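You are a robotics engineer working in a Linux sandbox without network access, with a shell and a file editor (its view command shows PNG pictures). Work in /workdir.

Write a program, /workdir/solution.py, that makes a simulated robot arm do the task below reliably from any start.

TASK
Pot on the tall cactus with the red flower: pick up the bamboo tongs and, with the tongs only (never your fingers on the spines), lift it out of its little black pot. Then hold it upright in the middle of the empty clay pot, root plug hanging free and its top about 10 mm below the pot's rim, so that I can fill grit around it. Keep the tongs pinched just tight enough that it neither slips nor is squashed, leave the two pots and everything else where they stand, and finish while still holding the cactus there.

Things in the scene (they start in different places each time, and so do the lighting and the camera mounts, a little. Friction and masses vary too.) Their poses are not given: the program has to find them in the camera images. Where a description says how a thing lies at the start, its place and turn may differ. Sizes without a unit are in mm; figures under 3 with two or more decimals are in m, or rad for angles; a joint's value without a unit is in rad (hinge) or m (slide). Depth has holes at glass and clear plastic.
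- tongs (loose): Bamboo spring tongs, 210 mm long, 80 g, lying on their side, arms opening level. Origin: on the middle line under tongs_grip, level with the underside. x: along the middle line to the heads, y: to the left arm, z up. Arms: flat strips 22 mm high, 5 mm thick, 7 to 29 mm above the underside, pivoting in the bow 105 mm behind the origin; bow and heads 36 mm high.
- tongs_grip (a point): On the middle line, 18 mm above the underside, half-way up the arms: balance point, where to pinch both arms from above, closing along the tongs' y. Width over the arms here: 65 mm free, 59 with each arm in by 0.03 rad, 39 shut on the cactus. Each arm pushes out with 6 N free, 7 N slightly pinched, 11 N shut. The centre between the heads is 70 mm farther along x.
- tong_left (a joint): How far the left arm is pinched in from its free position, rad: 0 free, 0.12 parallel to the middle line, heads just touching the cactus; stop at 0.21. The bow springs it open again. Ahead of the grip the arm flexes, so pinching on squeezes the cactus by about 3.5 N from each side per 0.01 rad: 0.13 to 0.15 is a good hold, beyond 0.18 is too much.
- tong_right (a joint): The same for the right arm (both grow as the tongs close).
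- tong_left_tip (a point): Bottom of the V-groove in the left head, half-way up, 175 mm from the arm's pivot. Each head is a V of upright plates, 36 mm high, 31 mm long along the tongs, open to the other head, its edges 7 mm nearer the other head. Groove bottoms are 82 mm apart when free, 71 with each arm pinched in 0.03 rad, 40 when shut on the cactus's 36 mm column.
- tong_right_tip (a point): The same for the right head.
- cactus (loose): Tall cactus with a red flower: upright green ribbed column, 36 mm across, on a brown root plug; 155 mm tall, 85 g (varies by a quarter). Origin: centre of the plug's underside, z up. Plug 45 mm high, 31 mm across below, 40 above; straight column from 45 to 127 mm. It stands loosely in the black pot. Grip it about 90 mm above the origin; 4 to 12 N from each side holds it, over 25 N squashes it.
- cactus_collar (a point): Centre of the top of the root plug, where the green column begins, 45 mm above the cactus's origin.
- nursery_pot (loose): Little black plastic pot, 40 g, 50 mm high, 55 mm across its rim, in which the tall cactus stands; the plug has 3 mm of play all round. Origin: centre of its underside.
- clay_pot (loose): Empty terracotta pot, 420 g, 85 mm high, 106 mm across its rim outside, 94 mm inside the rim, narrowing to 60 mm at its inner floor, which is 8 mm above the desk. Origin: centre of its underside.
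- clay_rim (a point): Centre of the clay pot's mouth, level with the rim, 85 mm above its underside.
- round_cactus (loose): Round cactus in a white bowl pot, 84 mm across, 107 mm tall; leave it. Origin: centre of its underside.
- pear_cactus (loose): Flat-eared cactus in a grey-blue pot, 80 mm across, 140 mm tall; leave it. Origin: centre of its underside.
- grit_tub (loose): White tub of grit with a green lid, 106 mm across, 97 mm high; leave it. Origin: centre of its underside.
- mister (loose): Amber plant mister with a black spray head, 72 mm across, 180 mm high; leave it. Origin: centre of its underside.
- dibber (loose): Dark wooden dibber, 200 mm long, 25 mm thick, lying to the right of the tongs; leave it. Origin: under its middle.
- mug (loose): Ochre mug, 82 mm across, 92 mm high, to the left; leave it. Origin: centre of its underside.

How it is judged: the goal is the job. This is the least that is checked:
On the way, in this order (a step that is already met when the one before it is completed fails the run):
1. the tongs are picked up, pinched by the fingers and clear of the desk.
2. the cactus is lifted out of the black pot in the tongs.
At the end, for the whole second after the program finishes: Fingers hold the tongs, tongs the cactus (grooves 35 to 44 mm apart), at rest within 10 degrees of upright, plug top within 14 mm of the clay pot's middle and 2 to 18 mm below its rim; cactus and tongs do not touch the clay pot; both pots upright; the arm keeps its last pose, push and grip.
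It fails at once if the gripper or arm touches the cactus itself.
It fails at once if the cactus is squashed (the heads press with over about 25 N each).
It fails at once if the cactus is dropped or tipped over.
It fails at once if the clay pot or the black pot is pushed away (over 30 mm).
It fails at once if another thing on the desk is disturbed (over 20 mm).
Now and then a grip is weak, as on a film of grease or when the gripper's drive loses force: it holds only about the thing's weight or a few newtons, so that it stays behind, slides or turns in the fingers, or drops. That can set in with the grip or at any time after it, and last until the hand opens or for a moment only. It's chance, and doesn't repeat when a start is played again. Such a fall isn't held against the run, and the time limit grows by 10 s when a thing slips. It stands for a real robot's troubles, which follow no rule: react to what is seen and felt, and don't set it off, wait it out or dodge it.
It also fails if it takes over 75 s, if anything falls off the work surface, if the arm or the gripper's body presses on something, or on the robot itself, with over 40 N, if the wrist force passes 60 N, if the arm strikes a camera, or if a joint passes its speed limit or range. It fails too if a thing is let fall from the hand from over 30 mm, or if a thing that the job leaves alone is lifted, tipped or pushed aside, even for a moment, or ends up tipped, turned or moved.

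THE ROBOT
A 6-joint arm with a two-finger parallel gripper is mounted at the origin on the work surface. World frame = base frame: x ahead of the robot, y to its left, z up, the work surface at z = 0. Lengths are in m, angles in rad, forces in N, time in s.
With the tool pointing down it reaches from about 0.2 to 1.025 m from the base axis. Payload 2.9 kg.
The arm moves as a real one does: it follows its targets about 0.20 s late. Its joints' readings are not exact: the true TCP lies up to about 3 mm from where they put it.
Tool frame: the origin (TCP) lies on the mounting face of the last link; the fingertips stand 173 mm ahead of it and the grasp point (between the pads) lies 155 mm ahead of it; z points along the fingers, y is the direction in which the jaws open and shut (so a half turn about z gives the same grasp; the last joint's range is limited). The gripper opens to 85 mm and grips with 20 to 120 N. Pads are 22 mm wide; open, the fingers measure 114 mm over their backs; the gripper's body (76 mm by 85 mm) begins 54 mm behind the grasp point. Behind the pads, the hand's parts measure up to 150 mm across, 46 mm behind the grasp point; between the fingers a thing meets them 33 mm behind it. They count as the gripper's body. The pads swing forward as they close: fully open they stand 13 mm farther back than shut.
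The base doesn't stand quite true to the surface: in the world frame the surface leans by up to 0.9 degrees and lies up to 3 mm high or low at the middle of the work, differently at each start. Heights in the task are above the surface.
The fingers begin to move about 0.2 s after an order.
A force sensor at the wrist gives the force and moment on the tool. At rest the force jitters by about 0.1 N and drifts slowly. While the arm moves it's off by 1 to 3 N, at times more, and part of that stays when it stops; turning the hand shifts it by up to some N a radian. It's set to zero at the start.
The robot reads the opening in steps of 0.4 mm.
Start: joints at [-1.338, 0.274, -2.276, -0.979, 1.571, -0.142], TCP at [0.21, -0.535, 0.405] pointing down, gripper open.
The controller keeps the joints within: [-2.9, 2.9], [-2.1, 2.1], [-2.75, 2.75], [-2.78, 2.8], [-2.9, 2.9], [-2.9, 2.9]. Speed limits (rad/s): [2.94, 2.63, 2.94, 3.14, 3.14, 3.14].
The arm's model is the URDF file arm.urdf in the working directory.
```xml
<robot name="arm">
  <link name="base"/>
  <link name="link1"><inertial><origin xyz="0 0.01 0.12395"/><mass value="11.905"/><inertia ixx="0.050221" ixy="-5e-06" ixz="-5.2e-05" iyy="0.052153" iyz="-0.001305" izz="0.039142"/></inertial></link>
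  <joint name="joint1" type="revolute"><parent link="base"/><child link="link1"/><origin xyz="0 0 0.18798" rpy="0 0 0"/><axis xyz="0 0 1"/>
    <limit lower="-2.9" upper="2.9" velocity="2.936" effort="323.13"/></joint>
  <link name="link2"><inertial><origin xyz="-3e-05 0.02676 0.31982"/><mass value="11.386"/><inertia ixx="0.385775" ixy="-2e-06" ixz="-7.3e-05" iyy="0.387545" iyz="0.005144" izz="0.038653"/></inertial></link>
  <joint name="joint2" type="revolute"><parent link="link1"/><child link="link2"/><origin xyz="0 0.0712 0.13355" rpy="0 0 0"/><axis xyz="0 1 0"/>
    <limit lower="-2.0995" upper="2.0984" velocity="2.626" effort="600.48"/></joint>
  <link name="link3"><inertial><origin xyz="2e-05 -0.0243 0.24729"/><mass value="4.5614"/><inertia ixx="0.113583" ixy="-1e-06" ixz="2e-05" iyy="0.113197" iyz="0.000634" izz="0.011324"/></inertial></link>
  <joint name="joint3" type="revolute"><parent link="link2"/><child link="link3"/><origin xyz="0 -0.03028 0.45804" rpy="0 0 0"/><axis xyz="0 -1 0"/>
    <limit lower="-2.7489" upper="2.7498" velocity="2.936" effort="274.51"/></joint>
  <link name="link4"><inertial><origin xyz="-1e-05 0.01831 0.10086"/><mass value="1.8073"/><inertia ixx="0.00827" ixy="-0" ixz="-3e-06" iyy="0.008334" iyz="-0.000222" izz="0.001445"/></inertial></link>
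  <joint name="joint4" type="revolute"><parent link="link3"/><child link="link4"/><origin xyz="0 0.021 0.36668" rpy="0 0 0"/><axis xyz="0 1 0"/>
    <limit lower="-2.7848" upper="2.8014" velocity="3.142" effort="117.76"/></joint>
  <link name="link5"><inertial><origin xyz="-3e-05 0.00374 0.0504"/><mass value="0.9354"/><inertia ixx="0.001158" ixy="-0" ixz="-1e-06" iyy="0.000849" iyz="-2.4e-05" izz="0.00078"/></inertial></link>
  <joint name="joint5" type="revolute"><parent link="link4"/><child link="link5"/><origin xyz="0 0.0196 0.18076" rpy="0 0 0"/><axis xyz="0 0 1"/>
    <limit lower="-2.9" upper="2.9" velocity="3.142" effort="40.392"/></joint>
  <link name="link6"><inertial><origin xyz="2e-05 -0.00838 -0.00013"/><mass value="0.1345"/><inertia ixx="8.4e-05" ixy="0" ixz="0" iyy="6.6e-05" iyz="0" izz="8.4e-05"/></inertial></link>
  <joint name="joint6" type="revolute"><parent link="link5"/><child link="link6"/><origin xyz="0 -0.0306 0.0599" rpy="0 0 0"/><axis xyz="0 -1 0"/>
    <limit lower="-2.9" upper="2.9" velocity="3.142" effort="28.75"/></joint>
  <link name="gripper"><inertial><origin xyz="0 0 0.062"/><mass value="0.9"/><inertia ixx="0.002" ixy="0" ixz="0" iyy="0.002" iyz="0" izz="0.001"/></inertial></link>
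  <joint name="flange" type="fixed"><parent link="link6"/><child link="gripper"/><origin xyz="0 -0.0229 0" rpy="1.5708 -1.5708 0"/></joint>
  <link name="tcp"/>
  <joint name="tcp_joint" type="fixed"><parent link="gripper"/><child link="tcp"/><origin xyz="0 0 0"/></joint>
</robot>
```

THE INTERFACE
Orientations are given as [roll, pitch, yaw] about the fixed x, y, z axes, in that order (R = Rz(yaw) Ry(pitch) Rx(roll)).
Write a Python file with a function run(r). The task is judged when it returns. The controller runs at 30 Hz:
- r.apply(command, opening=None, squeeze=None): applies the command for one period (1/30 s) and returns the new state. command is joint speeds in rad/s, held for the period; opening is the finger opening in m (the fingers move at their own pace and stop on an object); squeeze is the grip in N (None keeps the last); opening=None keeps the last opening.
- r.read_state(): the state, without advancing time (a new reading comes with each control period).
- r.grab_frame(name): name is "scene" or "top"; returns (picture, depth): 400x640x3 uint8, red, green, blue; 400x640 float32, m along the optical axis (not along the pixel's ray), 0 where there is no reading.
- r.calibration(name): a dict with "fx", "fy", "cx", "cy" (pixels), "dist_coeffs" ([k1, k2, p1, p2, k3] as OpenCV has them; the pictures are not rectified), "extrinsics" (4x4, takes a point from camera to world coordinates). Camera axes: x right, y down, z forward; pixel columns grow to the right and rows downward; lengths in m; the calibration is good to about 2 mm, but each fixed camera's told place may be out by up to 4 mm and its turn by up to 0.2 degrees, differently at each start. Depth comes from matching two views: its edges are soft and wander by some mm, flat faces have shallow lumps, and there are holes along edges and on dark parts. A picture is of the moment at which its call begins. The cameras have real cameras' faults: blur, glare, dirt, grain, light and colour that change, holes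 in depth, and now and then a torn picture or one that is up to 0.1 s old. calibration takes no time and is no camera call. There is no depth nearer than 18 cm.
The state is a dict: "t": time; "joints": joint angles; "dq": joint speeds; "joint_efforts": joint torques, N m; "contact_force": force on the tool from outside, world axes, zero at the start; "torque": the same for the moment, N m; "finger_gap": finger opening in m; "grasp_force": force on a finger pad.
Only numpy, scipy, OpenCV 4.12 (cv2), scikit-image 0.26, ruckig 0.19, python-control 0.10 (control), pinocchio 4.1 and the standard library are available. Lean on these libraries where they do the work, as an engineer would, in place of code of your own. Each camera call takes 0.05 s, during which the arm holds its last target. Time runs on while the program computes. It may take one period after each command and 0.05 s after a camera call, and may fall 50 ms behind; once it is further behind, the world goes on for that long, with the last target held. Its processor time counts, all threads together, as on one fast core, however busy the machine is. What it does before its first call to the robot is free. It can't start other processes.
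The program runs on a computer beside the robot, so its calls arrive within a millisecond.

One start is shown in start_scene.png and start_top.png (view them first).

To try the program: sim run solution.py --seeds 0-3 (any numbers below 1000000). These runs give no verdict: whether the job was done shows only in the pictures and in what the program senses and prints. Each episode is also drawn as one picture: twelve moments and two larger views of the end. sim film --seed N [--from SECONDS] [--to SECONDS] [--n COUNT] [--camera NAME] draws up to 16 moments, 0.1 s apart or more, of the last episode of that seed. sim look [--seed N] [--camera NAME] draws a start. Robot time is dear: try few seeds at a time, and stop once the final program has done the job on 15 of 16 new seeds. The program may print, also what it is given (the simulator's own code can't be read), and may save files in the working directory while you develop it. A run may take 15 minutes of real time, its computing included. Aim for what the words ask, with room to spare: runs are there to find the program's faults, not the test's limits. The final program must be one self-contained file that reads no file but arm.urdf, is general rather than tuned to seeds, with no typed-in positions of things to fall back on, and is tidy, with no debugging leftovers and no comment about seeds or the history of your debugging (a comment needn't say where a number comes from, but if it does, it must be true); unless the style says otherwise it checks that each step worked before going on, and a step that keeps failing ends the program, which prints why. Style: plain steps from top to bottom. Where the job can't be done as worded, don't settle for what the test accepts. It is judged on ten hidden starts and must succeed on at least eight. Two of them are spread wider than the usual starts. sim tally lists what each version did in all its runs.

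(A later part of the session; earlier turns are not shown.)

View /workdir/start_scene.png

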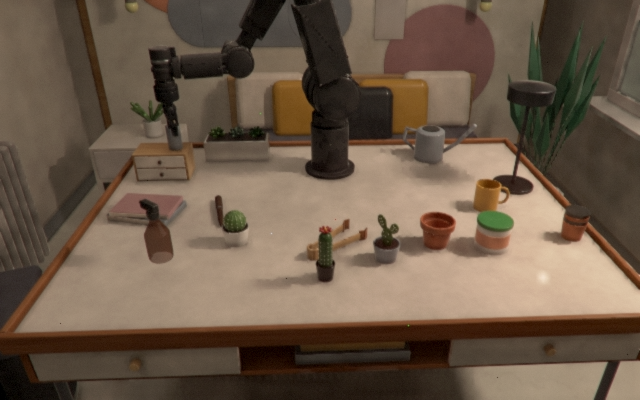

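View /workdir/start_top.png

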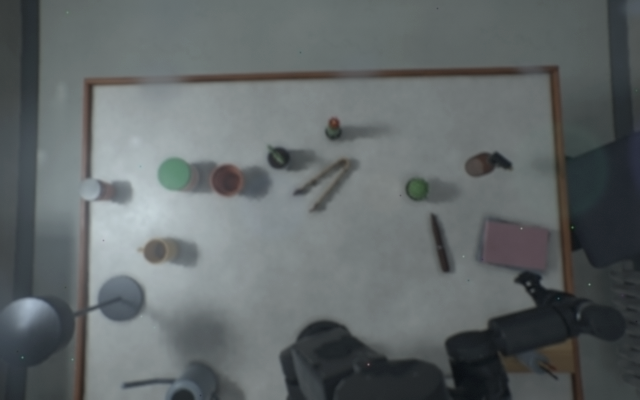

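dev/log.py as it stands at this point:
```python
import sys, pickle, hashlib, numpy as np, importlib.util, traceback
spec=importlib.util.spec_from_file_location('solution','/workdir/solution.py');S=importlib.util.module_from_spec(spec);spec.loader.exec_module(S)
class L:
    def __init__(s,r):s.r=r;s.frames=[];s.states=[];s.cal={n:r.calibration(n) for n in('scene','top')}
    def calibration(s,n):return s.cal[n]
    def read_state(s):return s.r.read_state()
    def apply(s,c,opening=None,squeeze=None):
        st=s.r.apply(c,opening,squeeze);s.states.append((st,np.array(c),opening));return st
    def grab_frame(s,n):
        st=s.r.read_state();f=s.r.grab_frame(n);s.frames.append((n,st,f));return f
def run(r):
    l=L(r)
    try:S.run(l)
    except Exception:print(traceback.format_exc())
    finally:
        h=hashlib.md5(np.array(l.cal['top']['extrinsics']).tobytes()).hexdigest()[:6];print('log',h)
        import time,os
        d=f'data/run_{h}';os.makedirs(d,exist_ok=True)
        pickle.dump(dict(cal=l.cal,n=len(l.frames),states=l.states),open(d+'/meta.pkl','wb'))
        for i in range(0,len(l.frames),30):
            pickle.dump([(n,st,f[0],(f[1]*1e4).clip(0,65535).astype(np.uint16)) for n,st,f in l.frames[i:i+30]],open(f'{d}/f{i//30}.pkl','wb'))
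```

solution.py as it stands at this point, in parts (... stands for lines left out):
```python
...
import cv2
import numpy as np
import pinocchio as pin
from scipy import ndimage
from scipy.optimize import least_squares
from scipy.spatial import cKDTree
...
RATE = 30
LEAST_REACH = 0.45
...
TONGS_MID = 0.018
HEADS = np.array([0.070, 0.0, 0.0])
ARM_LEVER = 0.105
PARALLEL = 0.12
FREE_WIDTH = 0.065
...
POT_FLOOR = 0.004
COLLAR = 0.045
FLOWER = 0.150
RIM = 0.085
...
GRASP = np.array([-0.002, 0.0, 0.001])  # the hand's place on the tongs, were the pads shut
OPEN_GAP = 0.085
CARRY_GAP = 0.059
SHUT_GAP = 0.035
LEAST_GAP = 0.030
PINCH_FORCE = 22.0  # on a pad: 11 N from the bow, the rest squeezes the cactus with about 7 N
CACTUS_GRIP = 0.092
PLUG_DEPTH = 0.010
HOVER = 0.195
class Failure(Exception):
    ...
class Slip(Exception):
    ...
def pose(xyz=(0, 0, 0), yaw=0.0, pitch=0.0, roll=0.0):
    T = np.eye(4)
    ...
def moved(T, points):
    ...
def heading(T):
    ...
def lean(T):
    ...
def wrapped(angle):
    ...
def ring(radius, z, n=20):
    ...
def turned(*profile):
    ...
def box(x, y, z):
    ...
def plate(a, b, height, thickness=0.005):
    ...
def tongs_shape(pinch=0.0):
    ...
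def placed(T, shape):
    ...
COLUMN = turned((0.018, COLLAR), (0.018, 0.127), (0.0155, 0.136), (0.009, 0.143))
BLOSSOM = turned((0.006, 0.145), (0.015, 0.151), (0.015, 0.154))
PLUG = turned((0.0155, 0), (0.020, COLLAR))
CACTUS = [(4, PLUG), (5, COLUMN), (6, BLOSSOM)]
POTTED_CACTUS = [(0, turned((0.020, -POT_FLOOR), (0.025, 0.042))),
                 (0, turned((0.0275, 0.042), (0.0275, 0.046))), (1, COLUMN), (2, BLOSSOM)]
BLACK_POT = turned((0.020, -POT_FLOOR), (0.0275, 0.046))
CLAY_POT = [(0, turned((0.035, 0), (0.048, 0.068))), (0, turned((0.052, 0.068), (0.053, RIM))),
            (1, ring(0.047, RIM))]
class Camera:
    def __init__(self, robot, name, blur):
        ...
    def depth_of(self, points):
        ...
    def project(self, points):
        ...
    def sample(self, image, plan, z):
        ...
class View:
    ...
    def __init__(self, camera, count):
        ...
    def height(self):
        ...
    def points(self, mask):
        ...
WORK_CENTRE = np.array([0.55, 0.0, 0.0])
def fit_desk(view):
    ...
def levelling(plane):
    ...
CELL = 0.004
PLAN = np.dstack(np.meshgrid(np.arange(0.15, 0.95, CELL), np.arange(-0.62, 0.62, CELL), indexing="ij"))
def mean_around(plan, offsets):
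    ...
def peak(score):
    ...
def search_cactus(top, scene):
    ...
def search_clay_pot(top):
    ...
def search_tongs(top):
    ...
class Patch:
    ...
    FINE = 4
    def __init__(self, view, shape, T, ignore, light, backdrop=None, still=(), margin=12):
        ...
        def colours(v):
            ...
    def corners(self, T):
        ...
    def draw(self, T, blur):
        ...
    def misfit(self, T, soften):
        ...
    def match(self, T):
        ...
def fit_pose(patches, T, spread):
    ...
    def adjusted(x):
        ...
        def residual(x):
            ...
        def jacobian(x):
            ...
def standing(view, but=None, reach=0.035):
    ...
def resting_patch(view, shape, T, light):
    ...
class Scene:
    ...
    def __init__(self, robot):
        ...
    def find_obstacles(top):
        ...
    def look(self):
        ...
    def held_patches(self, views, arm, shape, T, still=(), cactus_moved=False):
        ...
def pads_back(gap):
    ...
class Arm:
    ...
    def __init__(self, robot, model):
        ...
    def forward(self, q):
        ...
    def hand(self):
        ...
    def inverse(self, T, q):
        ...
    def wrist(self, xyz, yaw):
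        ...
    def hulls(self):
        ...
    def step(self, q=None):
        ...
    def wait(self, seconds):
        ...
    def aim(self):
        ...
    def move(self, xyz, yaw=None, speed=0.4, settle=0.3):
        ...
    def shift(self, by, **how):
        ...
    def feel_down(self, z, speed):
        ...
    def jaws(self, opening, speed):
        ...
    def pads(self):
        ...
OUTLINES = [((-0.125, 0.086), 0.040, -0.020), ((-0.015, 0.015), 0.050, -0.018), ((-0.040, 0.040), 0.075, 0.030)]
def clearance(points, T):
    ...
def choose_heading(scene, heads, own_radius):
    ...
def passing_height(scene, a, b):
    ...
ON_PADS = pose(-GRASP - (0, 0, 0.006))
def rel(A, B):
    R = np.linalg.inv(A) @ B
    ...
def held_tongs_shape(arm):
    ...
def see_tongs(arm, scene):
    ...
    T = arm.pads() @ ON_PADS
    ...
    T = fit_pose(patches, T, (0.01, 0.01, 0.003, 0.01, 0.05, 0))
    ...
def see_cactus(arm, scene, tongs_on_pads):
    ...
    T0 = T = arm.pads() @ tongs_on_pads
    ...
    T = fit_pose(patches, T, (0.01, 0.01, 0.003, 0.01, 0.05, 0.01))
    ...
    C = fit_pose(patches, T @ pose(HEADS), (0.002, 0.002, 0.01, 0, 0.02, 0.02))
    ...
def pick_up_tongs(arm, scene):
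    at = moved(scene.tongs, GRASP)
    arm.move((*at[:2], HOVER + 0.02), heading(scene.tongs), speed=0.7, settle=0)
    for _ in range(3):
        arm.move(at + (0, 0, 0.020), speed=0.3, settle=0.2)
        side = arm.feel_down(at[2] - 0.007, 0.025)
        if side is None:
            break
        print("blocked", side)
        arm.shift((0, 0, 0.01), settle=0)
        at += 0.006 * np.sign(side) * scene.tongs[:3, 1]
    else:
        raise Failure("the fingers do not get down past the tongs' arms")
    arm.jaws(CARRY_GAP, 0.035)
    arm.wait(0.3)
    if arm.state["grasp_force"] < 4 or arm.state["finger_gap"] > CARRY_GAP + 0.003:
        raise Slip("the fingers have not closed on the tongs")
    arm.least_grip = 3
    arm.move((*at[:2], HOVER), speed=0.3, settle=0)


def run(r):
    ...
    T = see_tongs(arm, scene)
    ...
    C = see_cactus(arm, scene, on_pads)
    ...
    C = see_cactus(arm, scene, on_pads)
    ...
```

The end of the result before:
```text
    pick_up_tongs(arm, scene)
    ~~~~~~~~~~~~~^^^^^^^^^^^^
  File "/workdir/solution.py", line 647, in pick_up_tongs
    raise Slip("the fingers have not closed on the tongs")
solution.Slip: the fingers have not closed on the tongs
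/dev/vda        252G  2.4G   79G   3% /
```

```bash
cd /workdir; sed -i 's/at\[2\] - 0.007, 0.025)/at[2] - 0.007, 0.018)/' solution.py; wc -l solution.py; sim run dev/log.py --seeds 2-7
```

```text
690 solution.py
seed 2: ran (26.89 s, 2.23 s of it while the program computed)
  peaks (forces smoothed over 0.04 s; joint_speed as a share of its limit): {'wrist_N': 7.14, 'joint_speed': 0.62}
  printed:
    apart [[-3.6  3.4  0. ]
     [-7.   6.9  0. ]
     [-0.7  0.7  0. ]]
    [(array([549.5,  23.6,  18. ]), 129, np.float64(-2.35)), (array([ 571.8, -230.4,   96. ]), -70, np.float64(0.69)), (array([394.6, 290.2, 122. ]), -50, np.float64(1.36))] 1.4833
    tongs 12.1167 [-2.   1.1  1.2] [0.  1.2 0.2] [91.6 85.9]
    pinched 16.825 0.035424000000000004 23.33324521780014
    load 17.8 [-0.3 -0.5 -1.1] [ 1.1 -0.8 -0.2] [87.7 96.7] [ 0.6 -0.9 -1. ] [ 0.4 -0.7  0. ] [-0.  96.6]
    load 22.2 [ 8.4 -2.4  1.7] [-1.4 -1.7  0.3] [93.5 65.1] [ 0.1 -0.2 -1. ] [-1.8 -1.2  0. ] [96.3 84.7]
    error [ -3.3  10.7 -82.3]
    load 24.7 [ 11.9 -10.2  -1.3] [-0.6 -4.2 -0.1] [78.7 40.6] [ -2.8   0.6 -23.9] [-0.4 -0.2  0. ] [80.6 52.2]
    error [ 1.8  5.1 21.7] 0.035424000000000004 23.308634161949158
    log 54077f
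seed 3: ran (27.52 s, 2.46 s of it while the program computed)
  peaks (forces smoothed over 0.04 s; joint_speed as a share of its limit): {'wrist_N': 6.64, 'joint_speed': 0.62}
  printed:
    apart [[ 9.7  1.3  0. ]
     [ 6.5  2.1  0. ]
     [10.4 -2.6  0. ]]
    [(array([524.3,   2.8,  18. ]), 142, np.float64(-2.61)), (array([ 550.6, -211.4,   96. ]), -45, np.float64(0.27)), (array([600.4, 255.6, 122. ]), -75, np.float64(1.56))] 1.4083
    tongs 12.075 [2.2 0.7 1. ] [ 0.   0.3 -0.3] [92.2 90.6]
    pinched 16.7667 0.035424000000000004 23.43235194683075
    load 17.7 [2.2 1.2 0.5] [ 0.4 -0.2  1.1] [84.6 95.2] [2.4 0.5 0.5] [-0.5 -0.7  0. ] [75.8 96.4]
    load 22.1 [ 5.5 -3.3 -3.5] [-1.1 -0.7  0.4] [77.2 77.6] [ 0.6 -0.8  0.4] [-1.9  0.9  0. ] [80.7 94.2]
    error [   3.9    7.5 -115. ]
    load 25.1 [ 4.8  0.5 -2.2] [-0.9  0.2 -0.4] [87.9 71.7] [ 0.9 -0.9  0.2] [-1.7 -0.6  0. ] [89.8 70.9]
    error [-3.  -1.9 -0.7] 0.035424000000000004 23.397034406661987
    log a6e580
seed 4: ran (24.83 s, 2.17 s of it while the program computed)
  peaks (forces smoothed over 0.04 s; joint_speed as a share of its limit): {'wrist_N': 6.16, 'joint_speed': 0.63}
  printed:
    apart [[-3.1 -0.   0. ]
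     [-7.6  2.8  0. ]
     [-3.  -4.2  0. ]]
    [(array([ 588.2, -110.3,   18. ]), 128, np.float64(0.58)), (array([649., 223.,  96.]), 75, np.float64(2.03)), (array([463.6, 432.7, 122. ]), -80, np.float64(-1.13))] 1.4417
    tongs 9.975 [-3.2  3.4 -1.9] [-0.  -0.2  0.6] [84.2 95.8]
    pinched 14.7083 0.035424000000000004 22.959711849689484
    load 15.6 [-1.6  0.9  1.9] [-1.4  0.7  0.5] [83.7 95.1] [ 0.  -0.2 -0.5] [-0.2 -0.1  0. ] [25.  94.5]
    load 20.2 [ 6.7 -5.1  2.7] [-0.3  0.5 -0.1] [78.4 64.3] [ 4.3 -1.1  0.2] [-1.1 -4.3  0. ] [93.2 68.1]
    error [  4.   15.7 -80.7]
    load 22.7 [ 8.3 -6.4  3.1] [-0.5 -0.7  0.2] [90.8 67.5] [-0.5 -0.7 -1.7] [-0.7 -1.5  0. ] [91.9 72.4]
    error [ 1.4 -5.4 -0.5] 0.035424000000000004 22.93842315673828
    log e71225
seed 5: ran (26.63 s, 2.5 s of it while the program computed)
  peaks (forces smoothed over 0.04 s; joint_speed as a share of its limit): {'wrist_N': 7.18, 'joint_speed': 0.62}
  printed:
    apart [[  3.7  -7.    0. ]
     [  2.3  -4.1   0. ]
     [-23.7   1.5   0. ]]
    [(array([ 522.8, -118.1,   18. ]), 127, np.float64(-2.58)), (array([ 513. , -423.4,   96. ]), -30, np.float64(-0.31)), (array([ 674.5, -172.1,  122. ]), 75, np.float64(-1.7))] 1.5333
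    tongs 11.5333 [-7.1 -2.4  1.5] [0.  1.7 1.7] [43.9 91.5]
    pinched 15.8417 0.037638000000000005 22.91669567115605
    load 16.8 [ 8.9 14.7 -3.2] [ 0.6 -5.8 -0.9] [79.  75.2] [ 0.4 -0.9  0.1] [1.1 0.6 0. ] [76.8 87.9]
    load 20.7 [ 4.3  7.4 -4.4] [-0.5 -3.2  3.1] [75.  84.4] [0.3 1.8 0.3] [1.3 0.7 0. ] [68.4 81.9]
    error [  12.7   -5.4 -175.4]
    load 24.5 [ 6.3  8.4 -3.9] [ 0.3 -4.3  1.5] [78.  69.1] [1.9 1.5 0.8] [ 1.3 -0.6  0. ] [85.8 64.4]
    error [-3.  -7.5 -0.7] 0.037638000000000005 22.905689226463437
    log 55f0a3
seed 6: ran (26.42 s, 2.05 s of it while the program computed)
  peaks (forces smoothed over 0.04 s; joint_speed as a share of its limit): {'wrist_N': 7.05, 'joint_speed': 0.63}
  printed:
    apart [[  3.4   3.2   0. ]
     [  2.2  -0.6   0. ]
     [-14.4  13.9   0. ]]
    [(array([492.7,  17.4,  18. ]), 138, np.float64(-2.51)), (array([592.8, 394.7,  96. ]), 50, np.float64(-0.42)), (array([ 609.9, -136.3,  122. ]), 75, np.float64(-1.67))] 1.4167
    tongs 11.15 [ 2.6 -0.6 -1.2] [ 0.   0.  -0.1] [93.7 80.8]
    pinched 15.7917 0.035424000000000004 23.997980654239655
    load 16.7 [-2.5  0.5  0.5] [-0.9 -0.5 -0.1] [91.1 68.5] [0.6 0.2 0.3] [-0.1 -0.   0. ] [ 0.  52.6]
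    load 21.4 [-4.3  5.5 -1.4] [ 0.1 -0.5  0.8] [60.8 91.9] [0.2 1.  0.4] [1.6 0.  0. ] [64.9 95.5]
    error [   8.8    1.  -116.5]
    load 24.3 [-1.3  2.2  1.1] [ 0.6 -0.2  0.3] [61.9 79.8] [1.5 0.7 0.4] [ 1.6 -0.5  0. ] [68.8 74.7]
    error [-5.  -2.8 -3. ] 0.035424000000000004 23.8461372256279
    log fe97d6
seed 7: ran (25.9 s, 2.07 s of it while the program computed)
  peaks (forces smoothed over 0.04 s; joint_speed as a share of its limit): {'wrist_N': 6.76, 'joint_speed': 0.49}
  printed:
    apart [[-1.5  7.1  0. ]
     [-3.6  3.   0. ]
     [-3.5  4.4  0. ]]
    [(array([588.8, -86.7,  18. ]), 137, np.float64(0.45)), (array([483.5, 430.2,  96. ]), 75, np.float64(2.41)), (array([714.9, -32.1, 122. ]), 75, np.float64(1.64))] 1.425
    tongs 10.9583 [-1.7 -0.3 -0.9] [ 0.  -0.2 -0.3] [93.3 96.7]
    pinched 15.625 0.035424000000000004 23.43594253063202
    load 16.6 [-1.4 -1.3  1.1] [-1.1  0.3 -0.5] [91.1 93.6] [ 2.1 -0.2 -0.3] [-0.2 -0.9  0. ] [ 0.  85.2]
    load 20.9 [-2.1  4.4 -0.9] [1.4 0.8 1.2] [88.7 92.9] [0.  3.1 0.7] [4.4 0.1 0. ] [96.5 90.8]
    error [  13.7   -1.6 -102.5]
    load 23.8 [ 0.2  3.3 -0.7] [1.5 0.6 1. ] [89.8 82.7] [0.7 1.2 0.8] [ 2.8 -0.7  0. ] [95.7 78.7]
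    error [-5.8 -1.6 -1.5] 0.035424000000000004 23.41973215341568
    log b6dc4e
seed 2 drawn, picture: /workdir/pics/film_14_2.png
seed 3 drawn, picture: /workdir/pics/film_14_3.png
seed 4 drawn, picture: /workdir/pics/film_14_4.png
seed 5 drawn, picture: /workdir/pics/film_14_5.png
seed 6 drawn, picture: /workdir/pics/film_14_6.png
seed 7 drawn, picture: /workdir/pics/film_14_7.png
6 run
```

```bash
cd /workdir; cat > dev/rep.py <<'E'
import sys,pickle,glob;sys.path.insert(0,'.')
import numpy as np,cv2, solution as S
np.set_printoptions(precision=1,suppress=True)
def load(h):
    m=pickle.load(open(f'data/run_{h}/meta.pkl','rb'));m['frames']=[]
    for i in range((m['n']+29)//30):m['frames']+=pickle.load(open(f'data/run_{h}/f{i}.pkl','rb'))
    return m
class Rep:
    def __init__(s,h):s.m=load(h);s.i=0
    def calibration(s,n):return s.m['cal'][n]
    def read_state(s):return s.m['frames'][min(s.i,s.m['n']-1)][1]
    def grab_frame(s,n):
        f=s.m['frames'][s.i];assert f[0]==n;s.i+=1;return f[2],f[3].astype(np.float32)/1e4
tiles=[]
def show(p,T,W=300,H=270):
    im=np.clip(p.pic[p.window][...,::-1]*(200/np.percentile(p.pic[p.window],85)),0,255).astype(np.uint8)
    im[~p.used]=im[~p.used]//2+np.array([60,0,0],np.uint8)
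    k=3
    im=cv2.resize(im,None,fx=k,fy=k,interpolation=cv2.INTER_NEAREST)
    px=(p.camera.project(p.corners(T))-p.corner+.5)*k-.5
    for q in np.split(px,p.splits): cv2.polylines(im,[cv2.convexHull(np.round(q*16).astype(np.int32))],True,(255,255,0),1,shift=4)
    o=np.zeros((H,W,3),np.uint8);h,w=im.shape[:2];o[:min(h,H),:min(w,W)]=im[:H,:W];return o
_v=S.View.__init__
def vi(s,cam,count):
    i=cam.robot.i;_v(s,cam,count);s.pic=np.mean([f[2] for f in cam.robot.m['frames'][i:i+count]],0)
S.View.__init__=vi
_p=S.Patch.__init__
def pi(s,view,*a,**k):_p(s,view,*a,**k);s.pic=view.pic
S.Patch.__init__=pi
_f=S.fit_pose
def fp(P,T,sp,*a,**k):
    F=_f(P,T,sp,*a,**k);tiles.append([show(p,F) for p in P]);return F
S.fit_pose=fp
def sheet(rows,fn='pics/f.png'):
    w=max(len(r) for r in rows)
    cv2.imwrite(fn,np.vstack([np.hstack(r+[r[0]*0]*(w-len(r))) for r in rows]))
E
cat > dev/r1.py <<'E'
from rep import *
rows=[]
for h in sys.argv[1:]:
    r=Rep(h);tiles.clear();arm=S.Arm(r,S.pin.buildModelFromUrdf('arm.urdf'));sc=S.Scene(r);arm.base=sc.base
    rows.append(sum(tiles[:6],[])+tiles[8]);tiles.clear()
    row=[]
    arm.state=r.read_state()
    sh=S.moved(np.linalg.inv(arm.hand()),sc.cactus[:3,3])
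    if sh[0]<0:arm.tool=arm.tool@S.pose(yaw=np.pi)
    T=S.see_tongs(arm,sc);op=np.linalg.inv(arm.pads())@T
    while r.i<r.m['n']:
        arm.state=r.read_state();S.see_cactus(arm,sc,op)
    rows.append(tiles[0]+tiles[1]+tiles[3]+tiles[6])
sheet(rows)
E
python3 dev/r1.py 54077f 55f0a3 fe97d6 >/dev/null
```

View /workdir/pics/f.png

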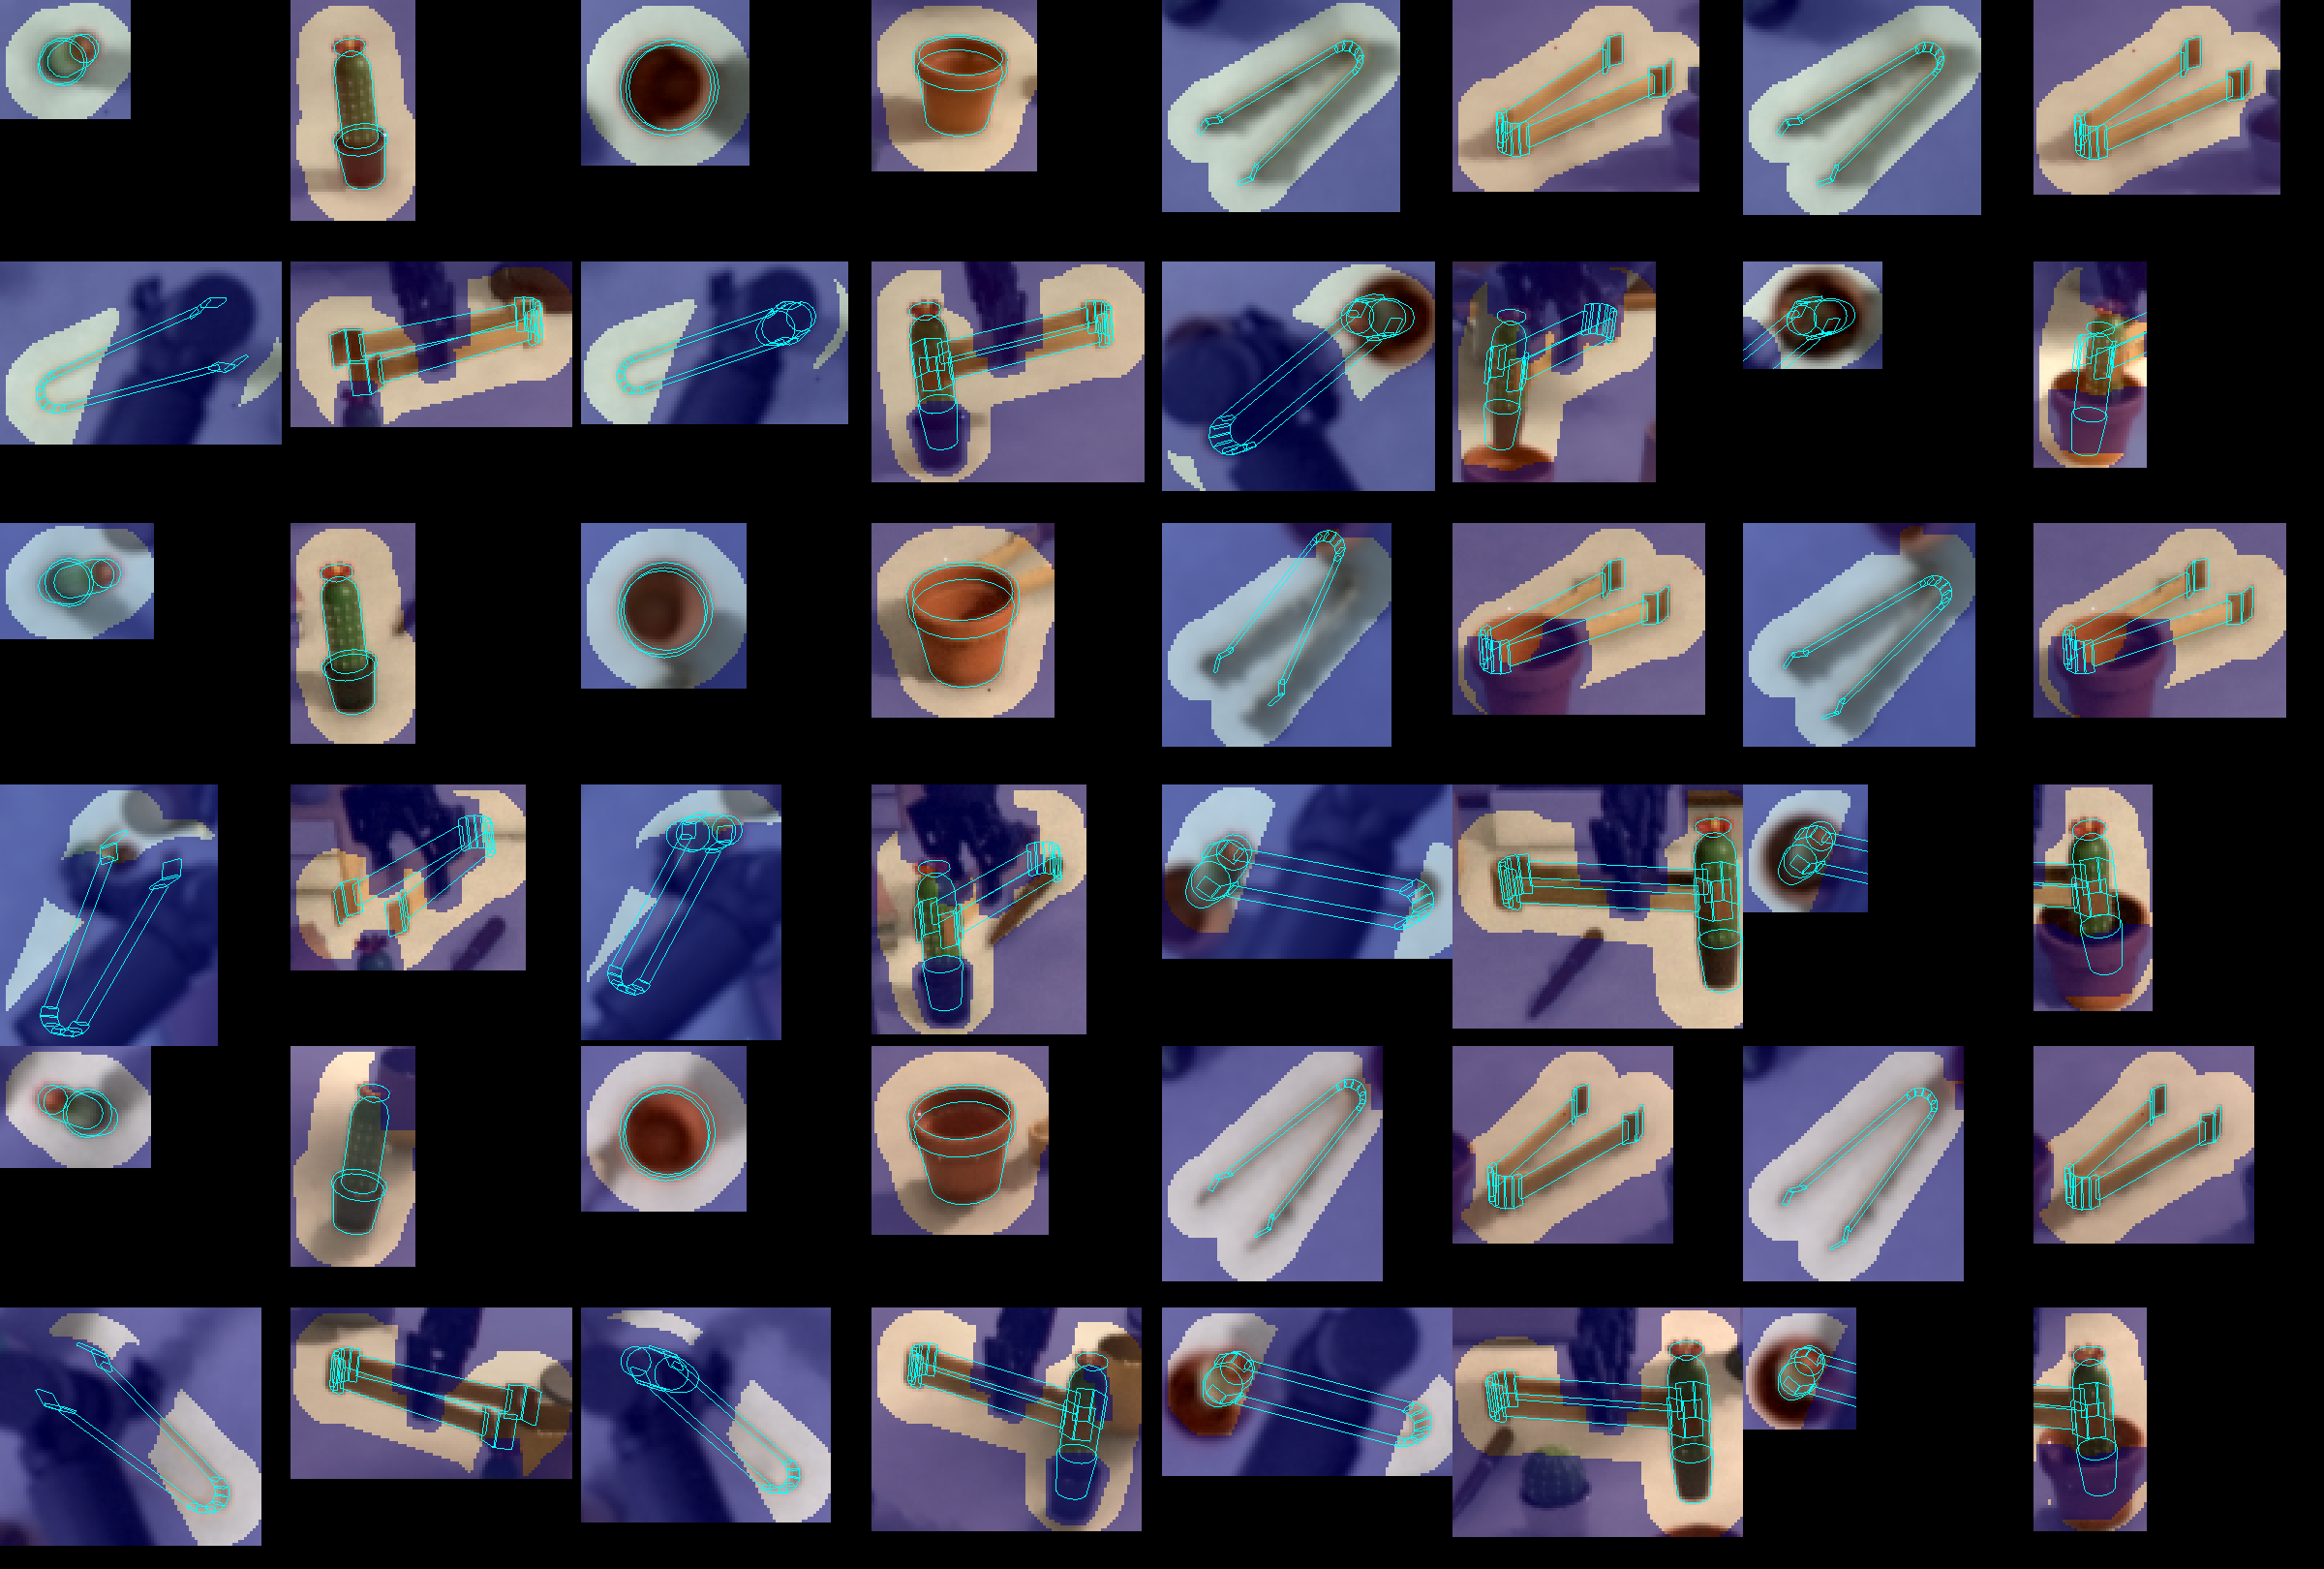

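```bash
cd /workdir; cat > dev/p1.py <<'E'
import pickle,sys,numpy as np
np.set_printoptions(precision=2,suppress=True,linewidth=200)
for h in sys.argv[1:]:
    S=pickle.load(open(f'data/run_{h}/meta.pkl','rb'))['states']
    g=np.array([s[0]['finger_gap'] for s in S])*1000;f=np.array([s[0]['grasp_force'] for s in S]);o=np.array([s[2] for s in S])*1000
    print(h,' '.join(f"{x:.1f}:{np.median(f[abs(g-x)<.01]):.1f}" for x in np.unique(g)[::-1] if x<43 or 58<x<70))
s=S[[i for i in range(len(S)) if o[i]<44][0]:][:70:2]
for a in s:print(round(a[0]['t'],2),round(a[2]*1000,1),round(a[0]['finger_gap']*1000,1),round(a[0]['grasp_force'],1),a[0]['contact_force'],a[0]['torque'])
E
python3 dev/p1.py 54077f a6e580 e71225 fe97d6 b6dc4e 55f0a3; sim film --seed 5 --from 13.5 --to 17.5 --n 4
```

```text
54077f 69.4:0.0 68.3:0.0 67.2:0.0 66.1:4.8 64.9:5.5 63.8:5.8 62.7:6.1 61.6:6.5 60.5:6.9 59.4:7.4 59.0:6.6 58.3:6.7 42.4:10.0 42.1:10.1 41.7:10.2 41.3:10.3 41.0:10.4 40.6:10.5 40.2:10.6 39.9:10.8 39.5:11.2 39.1:11.8 38.7:12.2 38.4:13.0 38.0:14.2 37.6:15.6 37.3:17.0 36.9:18.3 36.5:19.3 36.2:20.7 35.8:22.0 35.4:23.3
a6e580 69.4:0.0 68.3:0.0 67.2:0.0 66.1:0.1 64.9:5.5 63.8:5.8 62.7:6.1 61.6:6.5 60.5:6.8 59.4:7.3 59.0:6.7 58.3:6.8 42.4:10.4 42.1:10.5 41.7:10.7 41.3:10.8 41.0:11.0 40.6:11.2 40.2:11.3 39.9:11.5 39.5:11.7 39.1:11.9 38.7:12.3 38.4:13.5 38.0:14.8 37.6:16.0 37.3:17.4 36.9:18.7 36.5:20.0 36.2:21.4 35.8:22.6 35.4:23.4
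e71225 69.4:0.0 68.3:0.0 67.2:0.0 66.1:5.3 64.9:5.5 63.8:5.7 62.7:5.9 61.6:6.2 60.5:6.6 59.4:7.1 59.0:6.6 58.3:6.7 42.4:10.0 42.1:10.1 41.7:10.2 41.3:10.3 41.0:10.5 40.6:10.7 40.2:10.8 39.9:11.0 39.5:11.1 39.1:11.3 38.7:11.9 38.4:13.0 38.0:14.4 37.6:15.6 37.3:16.9 36.9:18.2 36.5:19.2 36.2:20.5 35.8:21.8 35.4:22.9
fe97d6 69.4:0.0 68.3:0.0 67.2:0.0 66.1:0.1 64.9:5.6 63.8:5.8 62.7:6.2 61.6:6.5 60.5:7.0 59.4:7.5 59.0:6.7 58.3:6.8 42.4:10.5 42.1:10.6 41.7:10.7 41.3:10.8 41.0:11.0 40.6:11.2 40.2:11.5 39.9:11.9 39.5:12.0 39.1:12.2 38.7:12.7 38.4:13.9 38.0:15.0 37.6:16.2 37.3:17.7 36.9:19.1 36.5:20.5 36.2:21.9 35.8:23.3 35.4:23.8
b6dc4e 69.4:0.0 68.3:0.0 67.2:0.7 66.1:5.3 64.9:5.5 63.8:5.7 62.7:5.9 61.6:6.2 60.5:6.6 59.4:7.0 59.0:6.5 58.3:6.7 42.4:9.8 42.1:9.9 41.7:10.0 41.3:10.1 41.0:10.2 40.6:10.4 40.2:10.5 39.9:10.7 39.5:11.1 39.1:11.4 38.7:12.4 38.4:13.4 38.0:14.3 37.6:15.4 37.3:16.3 36.9:17.7 36.5:19.0 36.2:20.3 35.8:21.6 35.4:23.4
55f0a3 69.4:0.0 68.3:0.0 67.2:1.7 66.1:5.4 64.9:5.6 63.8:6.0 62.7:6.6 61.6:7.0 60.5:7.5 59.4:8.1 59.0:7.3 58.3:7.5 42.4:12.0 42.1:11.7 41.7:12.0 41.3:12.6 41.0:13.7 40.6:14.7 40.2:15.8 39.9:16.7 39.5:17.8 39.1:18.9 38.7:19.9 38.4:21.0 38.0:22.1 37.6:22.9
14.47 43.6 48.7 9.8 [-0.75 -1.18 -0.76] [-0.07  0.03  0.04]
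14.54 42.0 47.2 10.1 [-0.82 -1.34 -0.07] [-0.07  0.03  0.05]
14.61 41.7 45.4 10.5 [-0.6  -0.76 -0.93] [-0.07  0.03  0.04]
14.68 41.4 43.9 10.9 [-0.83 -1.09 -0.81] [-0.08  0.04  0.04]
14.74 41.0 42.4 12.0 [-0.99 -0.93 -1.03] [-0.12  0.09  0.02]
14.81 40.7 42.1 11.8 [-1.43 -1.76 -0.94] [-0.09  0.1   0.03]
14.88 40.4 41.7 12.0 [-0.88 -0.99 -0.72] [-0.07  0.1   0.02]
14.94 40.1 41.3 12.6 [-1.23 -1.22 -1.28] [-0.08  0.1   0.04]
15.01 39.8 41.0 13.5 [-1.   -0.87 -0.92] [-0.07  0.11  0.05]
15.07 39.4 40.6 14.3 [-1.13 -1.03 -1.04] [-0.06  0.1   0.05]
15.14 39.1 40.6 15.2 [-1.15 -1.14 -1.33] [-0.07  0.11  0.05]
15.21 38.8 40.2 16.1 [-1.32 -1.11 -1.38] [-0.07  0.11  0.06]
15.28 38.5 39.9 16.9 [-1.24 -1.22 -1.33] [-0.06  0.11  0.05]
15.34 38.2 39.5 17.8 [-0.93 -0.89 -1.52] [-0.05  0.11  0.04]
15.41 37.8 39.1 18.7 [-1.18 -1.19 -1.46] [-0.06  0.1   0.05]
15.47 37.5 38.7 19.5 [-1.3  -1.01 -1.3 ] [-0.06  0.11  0.05]
15.54 37.2 38.7 20.3 [-1.15 -0.99 -1.4 ] [-0.07  0.1   0.05]
15.61 37.2 38.4 21.2 [-1.15 -1.01 -1.47] [-0.06  0.1   0.04]
15.68 37.2 38.0 22.1 [-1.05 -1.14 -1.48] [-0.06  0.1   0.05]
15.74 37.2 37.6 22.9 [-1.11 -1.02 -1.7 ] [-0.06  0.11  0.05]
15.81 37.2 37.6 22.9 [-1.18 -1.08 -1.25] [-0.06  0.1   0.04]
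15.88 37.2 37.6 22.9 [-0.99 -1.03 -1.4 ] [-0.06  0.1   0.05]
15.94 37.2 37.6 22.9 [-1.07 -1.11 -1.49] [-0.06  0.1   0.04]
16.01 37.2 37.6 22.9 [-1.01 -1.16 -1.58] [-0.07  0.1   0.05]
16.07 37.2 37.6 22.9 [-0.99 -1.21 -1.53] [-0.08  0.11  0.04]
16.14 37.2 37.6 22.9 [-1.06 -1.28 -1.58] [-0.09  0.1   0.04]
16.21 37.2 37.6 22.9 [-0.51 -1.33 -1.93] [-0.06  0.07  0.03]
16.27 37.2 37.6 22.9 [ 0.01 -1.37 -1.9 ] [-0.05  0.07  0.03]
16.34 37.2 37.6 22.9 [-0.98 -1.35 -1.19] [-0.09  0.07  0.03]
16.41 37.2 37.6 22.9 [-0.87 -1.75 -0.77] [-0.07  0.09  0.03]
16.48 37.2 37.6 22.9 [ 0.18 -1.25 -1.09] [-0.07  0.06  0.02]
16.54 37.2 37.6 22.9 [-0.3  -1.04 -1.33] [-0.06  0.05  0.02]
16.61 37.2 37.6 22.9 [-0.35 -0.9  -1.41] [-0.03  0.06  0.01]
16.68 37.2 37.6 22.9 [-0.78 -0.75 -1.39] [-0.02  0.07  0.03]
16.74 37.2 37.6 22.9 [-0.68 -0.65 -1.33] [-0.03  0.09  0.03]
picture: /workdir/pics/part_0_5.png
```

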